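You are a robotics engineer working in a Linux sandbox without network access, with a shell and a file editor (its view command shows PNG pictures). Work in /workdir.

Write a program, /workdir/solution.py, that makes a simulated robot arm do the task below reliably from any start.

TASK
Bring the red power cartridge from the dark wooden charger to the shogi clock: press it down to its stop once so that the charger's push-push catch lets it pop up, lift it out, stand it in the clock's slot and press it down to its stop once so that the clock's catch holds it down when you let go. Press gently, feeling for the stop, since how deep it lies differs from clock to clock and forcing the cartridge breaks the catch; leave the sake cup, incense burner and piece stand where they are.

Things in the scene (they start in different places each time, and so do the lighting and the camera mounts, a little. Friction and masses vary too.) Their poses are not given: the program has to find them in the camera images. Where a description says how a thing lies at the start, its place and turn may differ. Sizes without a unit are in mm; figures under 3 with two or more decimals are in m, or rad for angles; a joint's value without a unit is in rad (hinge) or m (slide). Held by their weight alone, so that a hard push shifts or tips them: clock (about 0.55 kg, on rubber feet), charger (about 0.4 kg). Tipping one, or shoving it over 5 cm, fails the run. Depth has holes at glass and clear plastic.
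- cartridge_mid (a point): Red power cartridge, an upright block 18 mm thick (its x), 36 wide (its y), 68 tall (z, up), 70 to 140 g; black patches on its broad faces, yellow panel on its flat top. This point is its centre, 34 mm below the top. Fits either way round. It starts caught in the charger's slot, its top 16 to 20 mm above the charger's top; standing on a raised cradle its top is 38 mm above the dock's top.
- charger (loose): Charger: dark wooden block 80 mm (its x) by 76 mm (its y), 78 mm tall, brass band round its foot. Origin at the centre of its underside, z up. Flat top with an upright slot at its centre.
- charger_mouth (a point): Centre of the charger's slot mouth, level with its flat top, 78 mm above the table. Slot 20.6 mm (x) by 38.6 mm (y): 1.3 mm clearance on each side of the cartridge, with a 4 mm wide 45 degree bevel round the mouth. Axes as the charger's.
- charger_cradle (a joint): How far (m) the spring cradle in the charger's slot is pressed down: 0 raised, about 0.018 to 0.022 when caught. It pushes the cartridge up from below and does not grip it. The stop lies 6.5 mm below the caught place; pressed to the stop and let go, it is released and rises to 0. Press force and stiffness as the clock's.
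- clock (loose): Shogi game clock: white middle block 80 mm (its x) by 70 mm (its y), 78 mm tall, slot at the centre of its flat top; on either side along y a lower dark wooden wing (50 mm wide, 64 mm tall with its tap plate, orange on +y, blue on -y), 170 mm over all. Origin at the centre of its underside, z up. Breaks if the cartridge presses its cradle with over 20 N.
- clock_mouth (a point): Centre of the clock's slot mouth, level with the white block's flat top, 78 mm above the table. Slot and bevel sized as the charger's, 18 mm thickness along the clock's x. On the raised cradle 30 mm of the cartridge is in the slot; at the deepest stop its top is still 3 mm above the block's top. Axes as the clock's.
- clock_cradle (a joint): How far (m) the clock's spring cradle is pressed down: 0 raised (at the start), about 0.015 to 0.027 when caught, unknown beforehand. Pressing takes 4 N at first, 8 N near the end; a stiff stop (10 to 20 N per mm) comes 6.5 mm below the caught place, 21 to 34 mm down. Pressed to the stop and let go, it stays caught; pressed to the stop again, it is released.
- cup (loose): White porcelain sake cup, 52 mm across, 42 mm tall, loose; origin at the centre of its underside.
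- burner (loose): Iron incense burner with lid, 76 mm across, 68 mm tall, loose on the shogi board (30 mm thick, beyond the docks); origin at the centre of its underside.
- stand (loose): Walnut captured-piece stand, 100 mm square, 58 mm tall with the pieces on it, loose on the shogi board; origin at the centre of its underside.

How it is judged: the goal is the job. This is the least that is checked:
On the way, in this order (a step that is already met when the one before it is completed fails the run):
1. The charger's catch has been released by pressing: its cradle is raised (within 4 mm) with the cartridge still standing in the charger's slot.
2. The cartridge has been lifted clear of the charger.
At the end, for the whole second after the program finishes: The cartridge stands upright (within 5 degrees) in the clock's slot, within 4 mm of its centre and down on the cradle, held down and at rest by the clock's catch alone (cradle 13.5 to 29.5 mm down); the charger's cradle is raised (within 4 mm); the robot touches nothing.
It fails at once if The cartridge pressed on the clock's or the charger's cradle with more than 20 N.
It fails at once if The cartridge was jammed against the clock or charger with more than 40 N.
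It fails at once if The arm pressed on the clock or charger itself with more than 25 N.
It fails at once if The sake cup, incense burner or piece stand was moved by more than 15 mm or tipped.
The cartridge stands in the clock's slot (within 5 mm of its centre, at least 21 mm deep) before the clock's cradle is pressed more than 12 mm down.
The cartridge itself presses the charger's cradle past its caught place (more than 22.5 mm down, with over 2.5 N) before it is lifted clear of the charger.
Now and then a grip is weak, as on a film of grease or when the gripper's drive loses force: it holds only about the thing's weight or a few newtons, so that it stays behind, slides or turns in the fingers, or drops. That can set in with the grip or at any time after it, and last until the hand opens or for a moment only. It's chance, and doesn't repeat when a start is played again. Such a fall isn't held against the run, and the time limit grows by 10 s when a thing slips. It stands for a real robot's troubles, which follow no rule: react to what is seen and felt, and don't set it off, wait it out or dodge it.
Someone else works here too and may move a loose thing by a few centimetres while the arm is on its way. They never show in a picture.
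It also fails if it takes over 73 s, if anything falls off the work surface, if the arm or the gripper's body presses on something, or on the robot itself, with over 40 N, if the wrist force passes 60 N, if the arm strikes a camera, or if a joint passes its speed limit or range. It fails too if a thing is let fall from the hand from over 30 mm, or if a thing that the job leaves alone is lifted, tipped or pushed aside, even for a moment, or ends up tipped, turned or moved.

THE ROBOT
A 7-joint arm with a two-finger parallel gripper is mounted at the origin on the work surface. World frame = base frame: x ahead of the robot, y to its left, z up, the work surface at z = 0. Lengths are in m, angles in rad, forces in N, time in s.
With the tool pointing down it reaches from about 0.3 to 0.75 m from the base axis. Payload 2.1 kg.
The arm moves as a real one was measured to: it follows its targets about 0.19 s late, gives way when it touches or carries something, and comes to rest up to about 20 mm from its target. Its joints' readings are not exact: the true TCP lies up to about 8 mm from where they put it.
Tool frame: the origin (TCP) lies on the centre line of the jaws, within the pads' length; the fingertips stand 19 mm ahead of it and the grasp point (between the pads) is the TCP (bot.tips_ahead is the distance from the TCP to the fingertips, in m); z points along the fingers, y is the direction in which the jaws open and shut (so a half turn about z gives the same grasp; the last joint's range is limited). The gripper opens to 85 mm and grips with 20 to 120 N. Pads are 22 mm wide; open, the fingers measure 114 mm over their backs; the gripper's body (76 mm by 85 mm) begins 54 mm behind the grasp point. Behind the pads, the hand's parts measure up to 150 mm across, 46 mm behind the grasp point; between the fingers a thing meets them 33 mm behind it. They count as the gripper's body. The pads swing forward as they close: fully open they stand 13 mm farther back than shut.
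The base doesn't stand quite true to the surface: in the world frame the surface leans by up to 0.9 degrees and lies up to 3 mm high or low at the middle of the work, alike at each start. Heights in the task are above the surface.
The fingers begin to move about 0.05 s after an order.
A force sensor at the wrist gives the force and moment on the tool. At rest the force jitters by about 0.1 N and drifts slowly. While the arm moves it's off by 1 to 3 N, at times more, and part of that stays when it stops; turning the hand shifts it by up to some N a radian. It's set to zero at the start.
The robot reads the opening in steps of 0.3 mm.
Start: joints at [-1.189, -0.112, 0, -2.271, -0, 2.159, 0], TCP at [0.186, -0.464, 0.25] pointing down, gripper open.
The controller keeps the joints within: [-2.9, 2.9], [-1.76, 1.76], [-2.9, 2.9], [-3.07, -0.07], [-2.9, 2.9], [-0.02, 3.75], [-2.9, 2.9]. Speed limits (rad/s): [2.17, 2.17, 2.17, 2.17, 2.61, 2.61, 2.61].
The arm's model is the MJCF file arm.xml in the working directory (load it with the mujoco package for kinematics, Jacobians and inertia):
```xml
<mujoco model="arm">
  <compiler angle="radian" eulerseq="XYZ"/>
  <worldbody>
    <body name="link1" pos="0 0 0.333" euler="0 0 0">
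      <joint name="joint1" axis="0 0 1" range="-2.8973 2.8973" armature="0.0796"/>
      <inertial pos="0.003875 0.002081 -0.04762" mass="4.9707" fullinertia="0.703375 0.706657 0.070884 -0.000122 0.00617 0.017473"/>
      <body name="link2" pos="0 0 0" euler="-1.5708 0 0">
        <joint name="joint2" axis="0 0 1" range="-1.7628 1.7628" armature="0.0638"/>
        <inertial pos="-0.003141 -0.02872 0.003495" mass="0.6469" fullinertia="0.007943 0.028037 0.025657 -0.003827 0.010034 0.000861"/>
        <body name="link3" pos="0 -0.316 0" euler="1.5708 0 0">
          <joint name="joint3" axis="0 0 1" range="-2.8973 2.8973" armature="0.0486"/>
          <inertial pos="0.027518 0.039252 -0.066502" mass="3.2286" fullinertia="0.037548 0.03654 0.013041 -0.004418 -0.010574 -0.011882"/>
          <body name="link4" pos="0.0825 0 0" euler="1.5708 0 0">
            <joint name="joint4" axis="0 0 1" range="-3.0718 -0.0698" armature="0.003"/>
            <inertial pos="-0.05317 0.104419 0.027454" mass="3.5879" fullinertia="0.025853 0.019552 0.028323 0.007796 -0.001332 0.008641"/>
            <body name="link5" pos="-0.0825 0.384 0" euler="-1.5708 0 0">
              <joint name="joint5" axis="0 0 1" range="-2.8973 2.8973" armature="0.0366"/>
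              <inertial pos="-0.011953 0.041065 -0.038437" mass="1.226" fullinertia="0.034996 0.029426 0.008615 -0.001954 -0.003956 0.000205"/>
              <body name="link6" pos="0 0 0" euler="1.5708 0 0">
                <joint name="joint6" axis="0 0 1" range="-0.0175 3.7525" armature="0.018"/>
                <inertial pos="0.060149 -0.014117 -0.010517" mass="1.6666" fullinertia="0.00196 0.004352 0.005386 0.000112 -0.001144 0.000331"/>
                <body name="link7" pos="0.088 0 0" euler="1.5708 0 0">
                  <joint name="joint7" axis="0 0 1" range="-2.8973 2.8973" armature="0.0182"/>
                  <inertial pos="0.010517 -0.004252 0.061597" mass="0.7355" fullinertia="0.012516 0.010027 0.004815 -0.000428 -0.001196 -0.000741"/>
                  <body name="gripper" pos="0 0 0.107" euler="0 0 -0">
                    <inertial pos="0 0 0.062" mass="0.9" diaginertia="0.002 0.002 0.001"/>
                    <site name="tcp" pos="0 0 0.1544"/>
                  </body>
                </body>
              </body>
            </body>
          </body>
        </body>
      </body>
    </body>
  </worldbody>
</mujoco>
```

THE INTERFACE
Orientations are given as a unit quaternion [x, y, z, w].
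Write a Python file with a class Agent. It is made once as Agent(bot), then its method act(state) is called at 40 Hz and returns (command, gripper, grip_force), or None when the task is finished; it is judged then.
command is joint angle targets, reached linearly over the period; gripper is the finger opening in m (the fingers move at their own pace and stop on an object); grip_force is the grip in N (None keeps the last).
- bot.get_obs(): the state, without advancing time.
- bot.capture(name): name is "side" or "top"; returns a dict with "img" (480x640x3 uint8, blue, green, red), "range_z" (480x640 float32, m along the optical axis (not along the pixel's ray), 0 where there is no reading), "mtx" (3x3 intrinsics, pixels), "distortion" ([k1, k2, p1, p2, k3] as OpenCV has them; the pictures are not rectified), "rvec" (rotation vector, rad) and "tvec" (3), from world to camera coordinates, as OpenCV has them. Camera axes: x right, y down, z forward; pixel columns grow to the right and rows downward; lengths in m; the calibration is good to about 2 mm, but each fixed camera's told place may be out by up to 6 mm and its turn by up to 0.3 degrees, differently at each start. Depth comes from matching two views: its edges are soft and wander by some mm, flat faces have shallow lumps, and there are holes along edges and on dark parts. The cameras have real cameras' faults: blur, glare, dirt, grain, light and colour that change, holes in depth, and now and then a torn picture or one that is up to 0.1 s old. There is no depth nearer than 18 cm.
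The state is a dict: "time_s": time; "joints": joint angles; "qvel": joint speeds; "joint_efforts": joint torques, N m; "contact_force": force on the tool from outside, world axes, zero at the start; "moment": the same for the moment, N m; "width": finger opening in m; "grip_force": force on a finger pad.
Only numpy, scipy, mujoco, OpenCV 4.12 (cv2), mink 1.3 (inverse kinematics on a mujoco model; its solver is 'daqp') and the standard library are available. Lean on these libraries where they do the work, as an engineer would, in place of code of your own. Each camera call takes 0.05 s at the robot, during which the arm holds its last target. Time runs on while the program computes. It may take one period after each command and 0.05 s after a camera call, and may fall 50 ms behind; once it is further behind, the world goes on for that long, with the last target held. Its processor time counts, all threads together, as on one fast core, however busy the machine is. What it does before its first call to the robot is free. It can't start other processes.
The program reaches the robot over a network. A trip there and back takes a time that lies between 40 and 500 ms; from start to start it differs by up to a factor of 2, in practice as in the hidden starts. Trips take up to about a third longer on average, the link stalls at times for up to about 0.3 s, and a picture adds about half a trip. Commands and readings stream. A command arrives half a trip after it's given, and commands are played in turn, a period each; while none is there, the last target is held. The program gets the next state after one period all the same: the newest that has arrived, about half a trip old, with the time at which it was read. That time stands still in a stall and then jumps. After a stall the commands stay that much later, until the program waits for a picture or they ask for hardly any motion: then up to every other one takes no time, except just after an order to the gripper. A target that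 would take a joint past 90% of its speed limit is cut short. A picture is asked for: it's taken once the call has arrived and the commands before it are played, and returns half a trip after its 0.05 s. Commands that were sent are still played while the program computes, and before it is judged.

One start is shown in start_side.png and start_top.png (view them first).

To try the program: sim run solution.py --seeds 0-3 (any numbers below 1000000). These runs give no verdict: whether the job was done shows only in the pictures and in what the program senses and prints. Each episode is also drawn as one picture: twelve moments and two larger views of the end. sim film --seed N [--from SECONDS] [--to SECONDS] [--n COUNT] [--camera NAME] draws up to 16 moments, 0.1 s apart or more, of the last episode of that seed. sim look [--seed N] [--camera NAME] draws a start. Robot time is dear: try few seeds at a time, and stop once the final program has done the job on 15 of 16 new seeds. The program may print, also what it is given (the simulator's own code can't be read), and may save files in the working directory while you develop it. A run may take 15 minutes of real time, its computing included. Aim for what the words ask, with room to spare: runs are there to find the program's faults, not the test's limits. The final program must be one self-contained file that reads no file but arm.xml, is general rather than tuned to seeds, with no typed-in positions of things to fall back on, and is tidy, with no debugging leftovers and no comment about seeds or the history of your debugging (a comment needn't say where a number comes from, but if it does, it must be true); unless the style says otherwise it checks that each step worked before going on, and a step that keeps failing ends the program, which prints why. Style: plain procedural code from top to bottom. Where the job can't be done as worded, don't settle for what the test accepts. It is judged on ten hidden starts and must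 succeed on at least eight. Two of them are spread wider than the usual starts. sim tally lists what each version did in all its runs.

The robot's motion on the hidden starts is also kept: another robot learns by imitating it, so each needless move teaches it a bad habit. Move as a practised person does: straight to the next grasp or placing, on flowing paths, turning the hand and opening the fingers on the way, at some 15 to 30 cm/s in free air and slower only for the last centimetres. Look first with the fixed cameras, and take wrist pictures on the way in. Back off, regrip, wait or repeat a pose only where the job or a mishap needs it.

View /workdir/start_side.png

View /workdir/start_top.png

```bash
cd /workdir; ls -la; sim --help; sim run --help; sim look --help; sim film --help; nproc; python -V
```

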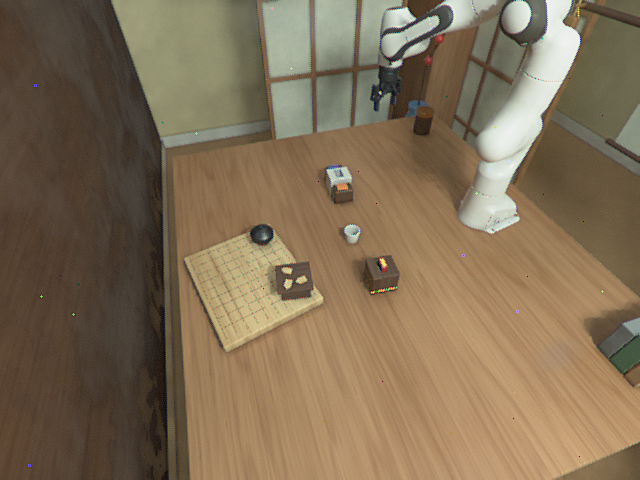

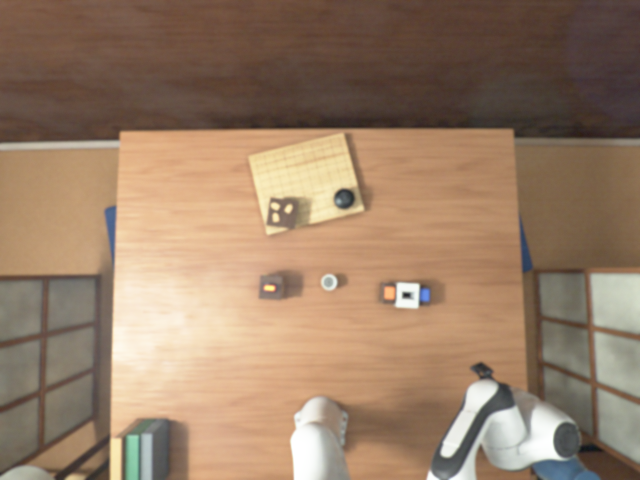

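```text
total 804
drwxr-xr-x  3 agent agent   4096 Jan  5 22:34 .
drwxr-xr-x 23 root  root    4096 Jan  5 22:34 ..
-rw-r--r--  1 agent agent   2535 Jan  1  1970 arm.xml
drwxr-xr-x  2 agent agent   4096 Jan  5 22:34 pics
-rw-r--r--  1 agent agent 475991 Jan  1  1970 start_side.png
-rw-r--r--  1 agent agent 324274 Jan  1  1970 start_top.png
usage: sim [-h] {run,look,film,tally} ...

positional arguments:
  {run,look,film,tally}

options:
  -h, --help            show this help message and exit
usage: sim run [-h] [--seeds SEEDS] [--film] program

positional arguments:
  program

options:
  -h, --help     show this help message and exit
  --seeds SEEDS
  --film
usage: sim look [-h] [--seed SEED] [--camera CAMERA]

options:
  -h, --help       show this help message and exit
  --seed SEED
  --camera CAMERA
usage: sim film [-h] [--seed SEED] [--from START] [--to STOP] [--n N]
                [--camera CAMERA]

options:
  -h, --help       show this help message and exit
  --seed SEED
  --from START
  --to STOP
  --n N
  --camera CAMERA
4
Python 3.13.15
```

```bash
cd /workdir; mkdir -p data; cat > cap.py <<'E'
import numpy as np, pickle, time, os
class Agent:
    def __init__(s,bot): s.bot=bot
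    def act(s,st):
        out=[]
        for i in range(3):
            for n in ('top','side'):
                c=s.bot.capture(n); c['name']=n; c['t']=s.bot.get_obs()['time_s']; out.append(c)
        k=len([f for f in os.listdir('/workdir/data') if f.startswith('cap')])
        pickle.dump((st,out),open(f'/workdir/data/cap{k}_{time.time_ns()}.pkl','wb'))
        print(st,[c['t'] for c in out],s.bot.tips_ahead,[a for a in dir(s.bot) if a[0]!='_'])
        for c in out[:2]: print({k:v for k,v in c.items() if k not in('img','range_z')})
        return None
E
time sim run cap.py --seeds 0-5; ls data pics
```

```text
seed 0: ran (2.88 s)
  peaks (forces smoothed over 0.04 s; joint_speed as a share of its limit): {'wrist_N': 0.06, 'joint_speed': 0.0}
  printed:
    {'time_s': 0.0, 'joints': array([-1.18900895e+00, -1.06262223e-01,  2.45628526e-05, -2.27076506e+00,
           -1.74951208e-07,  2.15920547e+00,  2.44098775e-05]), 'qvel': array([-0.00361546, -0.0012942 , -0.00277485,  0.00022325,  0.00205204,
            0.00490936,  0.00010413]), 'joint_efforts': array([ 3.20733210e-01, -2.71457724e+01,  2.52976833e-01,  2.28224207e+01,
            5.75910881e-01,  2.56598866e+00, -1.51610924e-02]), 'contact_force': array([0., 0., 0.]), 'moment': array([-0.0021929 , -0.00141845, -0.00329847]), 'grip_force': 0.0, 'width': 0.085525} [0.1917, 0.45, 0.7167, 0.9667, 1.25, 1.5083] 0.019 ['IKError', 'capture', 'get_obs', 'tips_ahead']
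    {'mtx': array([[334.28571429,   0.        , 321.5       ],
           [  0.        , 334.28571429, 245.5       ],
           [  0.        ,   0.        ,   1.        ]]), 'distortion': array([-0.0298,  0.    ,  0.    ,  0.    ,  0.    ]), 'rvec': array([ 2.18056344, -2.19549334,  0.09756401]), 'tvec': array([-0.0161201 ,  0.62077609,  1.16985165]), 'name': 'top', 't': 0.1917}
    {'mtx': array([[366.18,   0.  , 321.49],
           [  0.  , 366.23, 235.12],
           [  0.  ,   0.  ,   1.  ]]), 'distortion': array([-0.03299,  0.0374 ,  0.00034, -0.00014, -0.01302]), 'rvec': array([ 0.33266982,  2.78435782, -1.140994  ]), 'tvec': array([ 0.60134471, -0.0318451 ,  1.2966797 ]), 'name': 'side', 't': 0.45}
seed 1: ran (2.6 s)
  peaks (forces smoothed over 0.04 s; joint_speed as a share of its limit): {'wrist_N': 0.06, 'joint_speed': 0.0}
  printed:
    {'time_s': 0.0, 'joints': array([-1.18899337e+00, -1.06247943e-01,  2.83278382e-06, -2.27078057e+00,
            4.22668828e-06,  2.15924668e+00, -6.38849552e-06]), 'qvel': array([-3.10840452e-03, -6.44896619e-06,  3.84072131e-03,  3.22298958e-03,
            2.48730374e-03,  2.27732592e-03,  1.09754901e-03]), 'joint_efforts': array([ 3.22199904e-01, -2.71348589e+01,  2.58223395e-01,  2.28354121e+01,
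            5.85632570e-01,  2.57018024e+00, -1.53319699e-02]), 'contact_force': array([0., 0., 0.]), 'moment': array([ 0.00325496, -0.00744721,  0.00220333]), 'grip_force': 0.0, 'width': 0.085525} [0.1667, 0.3917, 0.6, 0.8167, 1.0333, 1.2417] 0.019 ['IKError', 'capture', 'get_obs', 'tips_ahead']
    {'mtx': array([[334.28571429,   0.        , 321.5       ],
           [  0.        , 334.28571429, 245.5       ],
           [  0.        ,   0.        ,   1.        ]]), 'distortion': array([-0.0298,  0.    ,  0.    ,  0.    ,  0.    ]), 'rvec': array([ 2.15935694, -2.2024804 ,  0.10349423]), 'tvec': array([0.00653223, 0.6165359 , 1.18647613]), 'name': 'top', 't': 0.1667}
    {'mtx': array([[366.18,   0.  , 321.49],
           [  0.  , 366.23, 235.12],
           [  0.  ,   0.  ,   1.  ]]), 'distortion': array([-0.03299,  0.0374 ,  0.00034, -0.00014, -0.01302]), 'rvec': array([ 0.40204958,  2.79298366, -1.14082799]), 'tvec': array([ 0.59163981, -0.0683972 ,  1.31770131]), 'name': 'side', 't': 0.3917}
seed 2: ran (2.77 s)
  peaks (forces smoothed over 0.04 s; joint_speed as a share of its limit): {'wrist_N': 0.06, 'joint_speed': 0.0}
  printed:
    {'time_s': 0.0, 'joints': array([-1.18897240e+00, -1.06247410e-01,  1.28543044e-05, -2.27076651e+00,
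           -1.27258302e-05,  2.15925918e+00,  3.99577680e-06]), 'qvel': array([ 2.01358858e-03,  1.37704444e-03,  2.17489011e-03, -2.30467031e-03,
            2.05925117e-03,  5.08043633e-04,  2.56878319e-05]), 'joint_efforts': array([ 3.20536325e-01, -2.71448763e+01,  2.41912170e-01,  2.28223017e+01,
            5.78900776e-01,  2.56672935e+00, -2.69658667e-02]), 'contact_force': array([0., 0., 0.]), 'moment': array([ 0.00081975,  0.0042767 , -0.00232925]), 'grip_force': 0.0, 'width': 0.085525} [0.1833, 0.4167, 0.6667, 0.9083, 1.15, 1.4083] 0.019 ['IKError', 'capture', 'get_obs', 'tips_ahead']
    {'mtx': array([[334.28571429,   0.        , 321.5       ],
           [  0.        , 334.28571429, 245.5       ],
           [  0.        ,   0.        ,   1.        ]]), 'distortion': array([-0.0298,  0.    ,  0.    ,  0.    ,  0.    ]), 'rvec': array([ 2.21410142, -2.17824398,  0.1283995 ]), 'tvec': array([-0.02974163,  0.62266148,  1.19336028]), 'name': 'top', 't': 0.1833}
    {'mtx': array([[366.18,   0.  , 321.49],
           [  0.  , 366.23, 235.12],
           [  0.  ,   0.  ,   1.  ]]), 'distortion': array([-0.03299,  0.0374 ,  0.00034, -0.00014, -0.01302]), 'rvec': array([ 0.31850185,  2.81067603, -1.1339653 ]), 'tvec': array([ 0.62125908, -0.03307751,  1.32066421]), 'name': 'side', 't': 0.4167}
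seed 3: ran (2.96 s)
  peaks (forces smoothed over 0.04 s; joint_speed as a share of its limit): {'wrist_N': 0.06, 'joint_speed': 0.0}
  printed:
    {'time_s': 0.0, 'joints': array([-1.18898751e+00, -1.06250214e-01, -2.70860730e-06, -2.27076828e+00,
            2.51980067e-05,  2.15923847e+00,  8.90913094e-06]), 'qvel': array([ 0.0002036 ,  0.0020614 , -0.00058741, -0.00149733,  0.00037931,
           -0.00246453, -0.0004265 ]), 'joint_efforts': array([ 3.31616465e-01, -2.71402158e+01,  2.47610035e-01,  2.28123348e+01,
            5.78617043e-01,  2.57306387e+00, -1.30542567e-02]), 'contact_force': array([0., 0., 0.]), 'moment': array([-0.00216632, -0.00301158, -0.00460522]), 'grip_force': 0.0, 'width': 0.085525} [0.2, 0.475, 0.7417, 1.025, 1.3, 1.575] 0.019 ['IKError', 'capture', 'get_obs', 'tips_ahead']
    {'mtx': array([[334.28571429,   0.        , 321.5       ],
           [  0.        , 334.28571429, 245.5       ],
           [  0.        ,   0.        ,   1.        ]]), 'distortion': array([-0.0298,  0.    ,  0.    ,  0.    ,  0.    ]), 'rvec': array([ 2.22093174, -2.16959363,  0.05704958]), 'tvec': array([-0.00811082,  0.59954391,  1.21197962]), 'name': 'top', 't': 0.2}
    {'mtx': array([[366.18,   0.  , 321.49],
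           [  0.  , 366.23, 235.12],
           [  0.  ,   0.  ,   1.  ]]), 'distortion': array([-0.03299,  0.0374 ,  0.00034, -0.00014, -0.01302]), 'rvec': array([ 0.33170654,  2.77592204, -1.18363227]), 'tvec': array([ 0.58930237, -0.01215843,  1.30413404]), 'name': 'side', 't': 0.475}
seed 4: ran (2.46 s)
  peaks (forces smoothed over 0.04 s; joint_speed as a share of its limit): {'wrist_N': 0.06, 'joint_speed': 0.0}
  printed:
    {'time_s': 0.0, 'joints': array([-1.18898970e+00, -1.06247287e-01,  8.45429742e-06, -2.27075579e+00,
            7.47702457e-06,  2.15923741e+00, -2.49040448e-05]), 'qvel': array([-0.00115051, -0.00139795, -0.00149502,  0.00104104,  0.00170921,
           -0.00104931, -0.00043549]), 'joint_efforts': array([  0.32445286, -27.15370872,   0.24362185,  22.82430308,
             0.57365231,   2.58109687,  -0.02960968]), 'contact_force': array([0., 0., 0.]), 'moment': array([ 0.00855382, -0.00614371,  0.00918583]), 'grip_force': 0.0, 'width': 0.085525} [0.15, 0.3417, 0.5417, 0.725, 0.925, 1.1083] 0.019 ['IKError', 'capture', 'get_obs', 'tips_ahead']
    {'mtx': array([[334.28571429,   0.        , 321.5       ],
           [  0.        , 334.28571429, 245.5       ],
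           [  0.        ,   0.        ,   1.        ]]), 'distortion': array([-0.0298,  0.    ,  0.    ,  0.    ,  0.    ]), 'rvec': array([ 2.18544063, -2.16001229,  0.09156215]), 'tvec': array([-0.00755323,  0.62176926,  1.18787839]), 'name': 'top', 't': 0.15}
    {'mtx': array([[366.18,   0.  , 321.49],
           [  0.  , 366.23, 235.12],
           [  0.  ,   0.  ,   1.  ]]), 'distortion': array([-0.03299,  0.0374 ,  0.00034, -0.00014, -0.01302]), 'rvec': array([ 0.41865592,  2.76781114, -1.12292196]), 'tvec': array([ 0.57344184, -0.04607302,  1.33128572]), 'name': 'side', 't': 0.3417}
seed 5: ran (2.48 s)
  peaks (forces smoothed over 0.04 s; joint_speed as a share of its limit): {'wrist_N': 0.06, 'joint_speed': 0.0}
  printed:
    {'time_s': 0.0, 'joints': array([-1.18898634e+00, -1.06263809e-01,  4.40271811e-06, -2.27079204e+00,
            1.04370170e-05,  2.15921783e+00, -2.96233950e-05]), 'qvel': array([-0.00184872, -0.00293183,  0.00115132,  0.0001692 ,  0.00190775,
           -0.00472804, -0.00244591]), 'joint_efforts': array([ 3.29004888e-01, -2.71563594e+01,  2.53624334e-01,  2.28073113e+01,
            5.71682931e-01,  2.56401897e+00, -1.07074209e-02]), 'contact_force': array([0., 0., 0.]), 'moment': array([-0.0007229 ,  0.00193496,  0.00310177]), 'grip_force': 0.0, 'width': 0.085525} [0.1417, 0.3417, 0.5333, 0.7333, 0.9333, 1.1333] 0.019 ['IKError', 'capture', 'get_obs', 'tips_ahead']
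    {'mtx': array([[334.28571429,   0.        , 321.5       ],
           [  0.        , 334.28571429, 245.5       ],
           [  0.        ,   0.        ,   1.        ]]), 'distortion': array([-0.0298,  0.    ,  0.    ,  0.    ,  0.    ]), 'rvec': array([ 2.18143523, -2.21439677,  0.11010375]), 'tvec': array([-0.0081815 ,  0.60855535,  1.1855064 ]), 'name': 'top', 't': 0.1417}
    {'mtx': array([[366.18,   0.  , 321.49],
           [  0.  , 366.23, 235.12],
           [  0.  ,   0.  ,   1.  ]]), 'distortion': array([-0.03299,  0.0374 ,  0.00034, -0.00014, -0.01302]), 'rvec': array([ 0.38458653,  2.79457781, -1.16042382]), 'tvec': array([ 0.59233999, -0.03975484,  1.30994169]), 'name': 'side', 't': 0.3417}
6 run
data:
cap0_1799188514800260109.pkl
cap1_1799188514842881682.pkl
cap2_1799188514905984916.pkl
cap3_1799188515157135581.pkl
cap4_1799188520927161379.pkl
cap5_1799188521043301432.pkl

pics:

real	0m13.786s
user	0m0.011s
sys	0m0.014s
```

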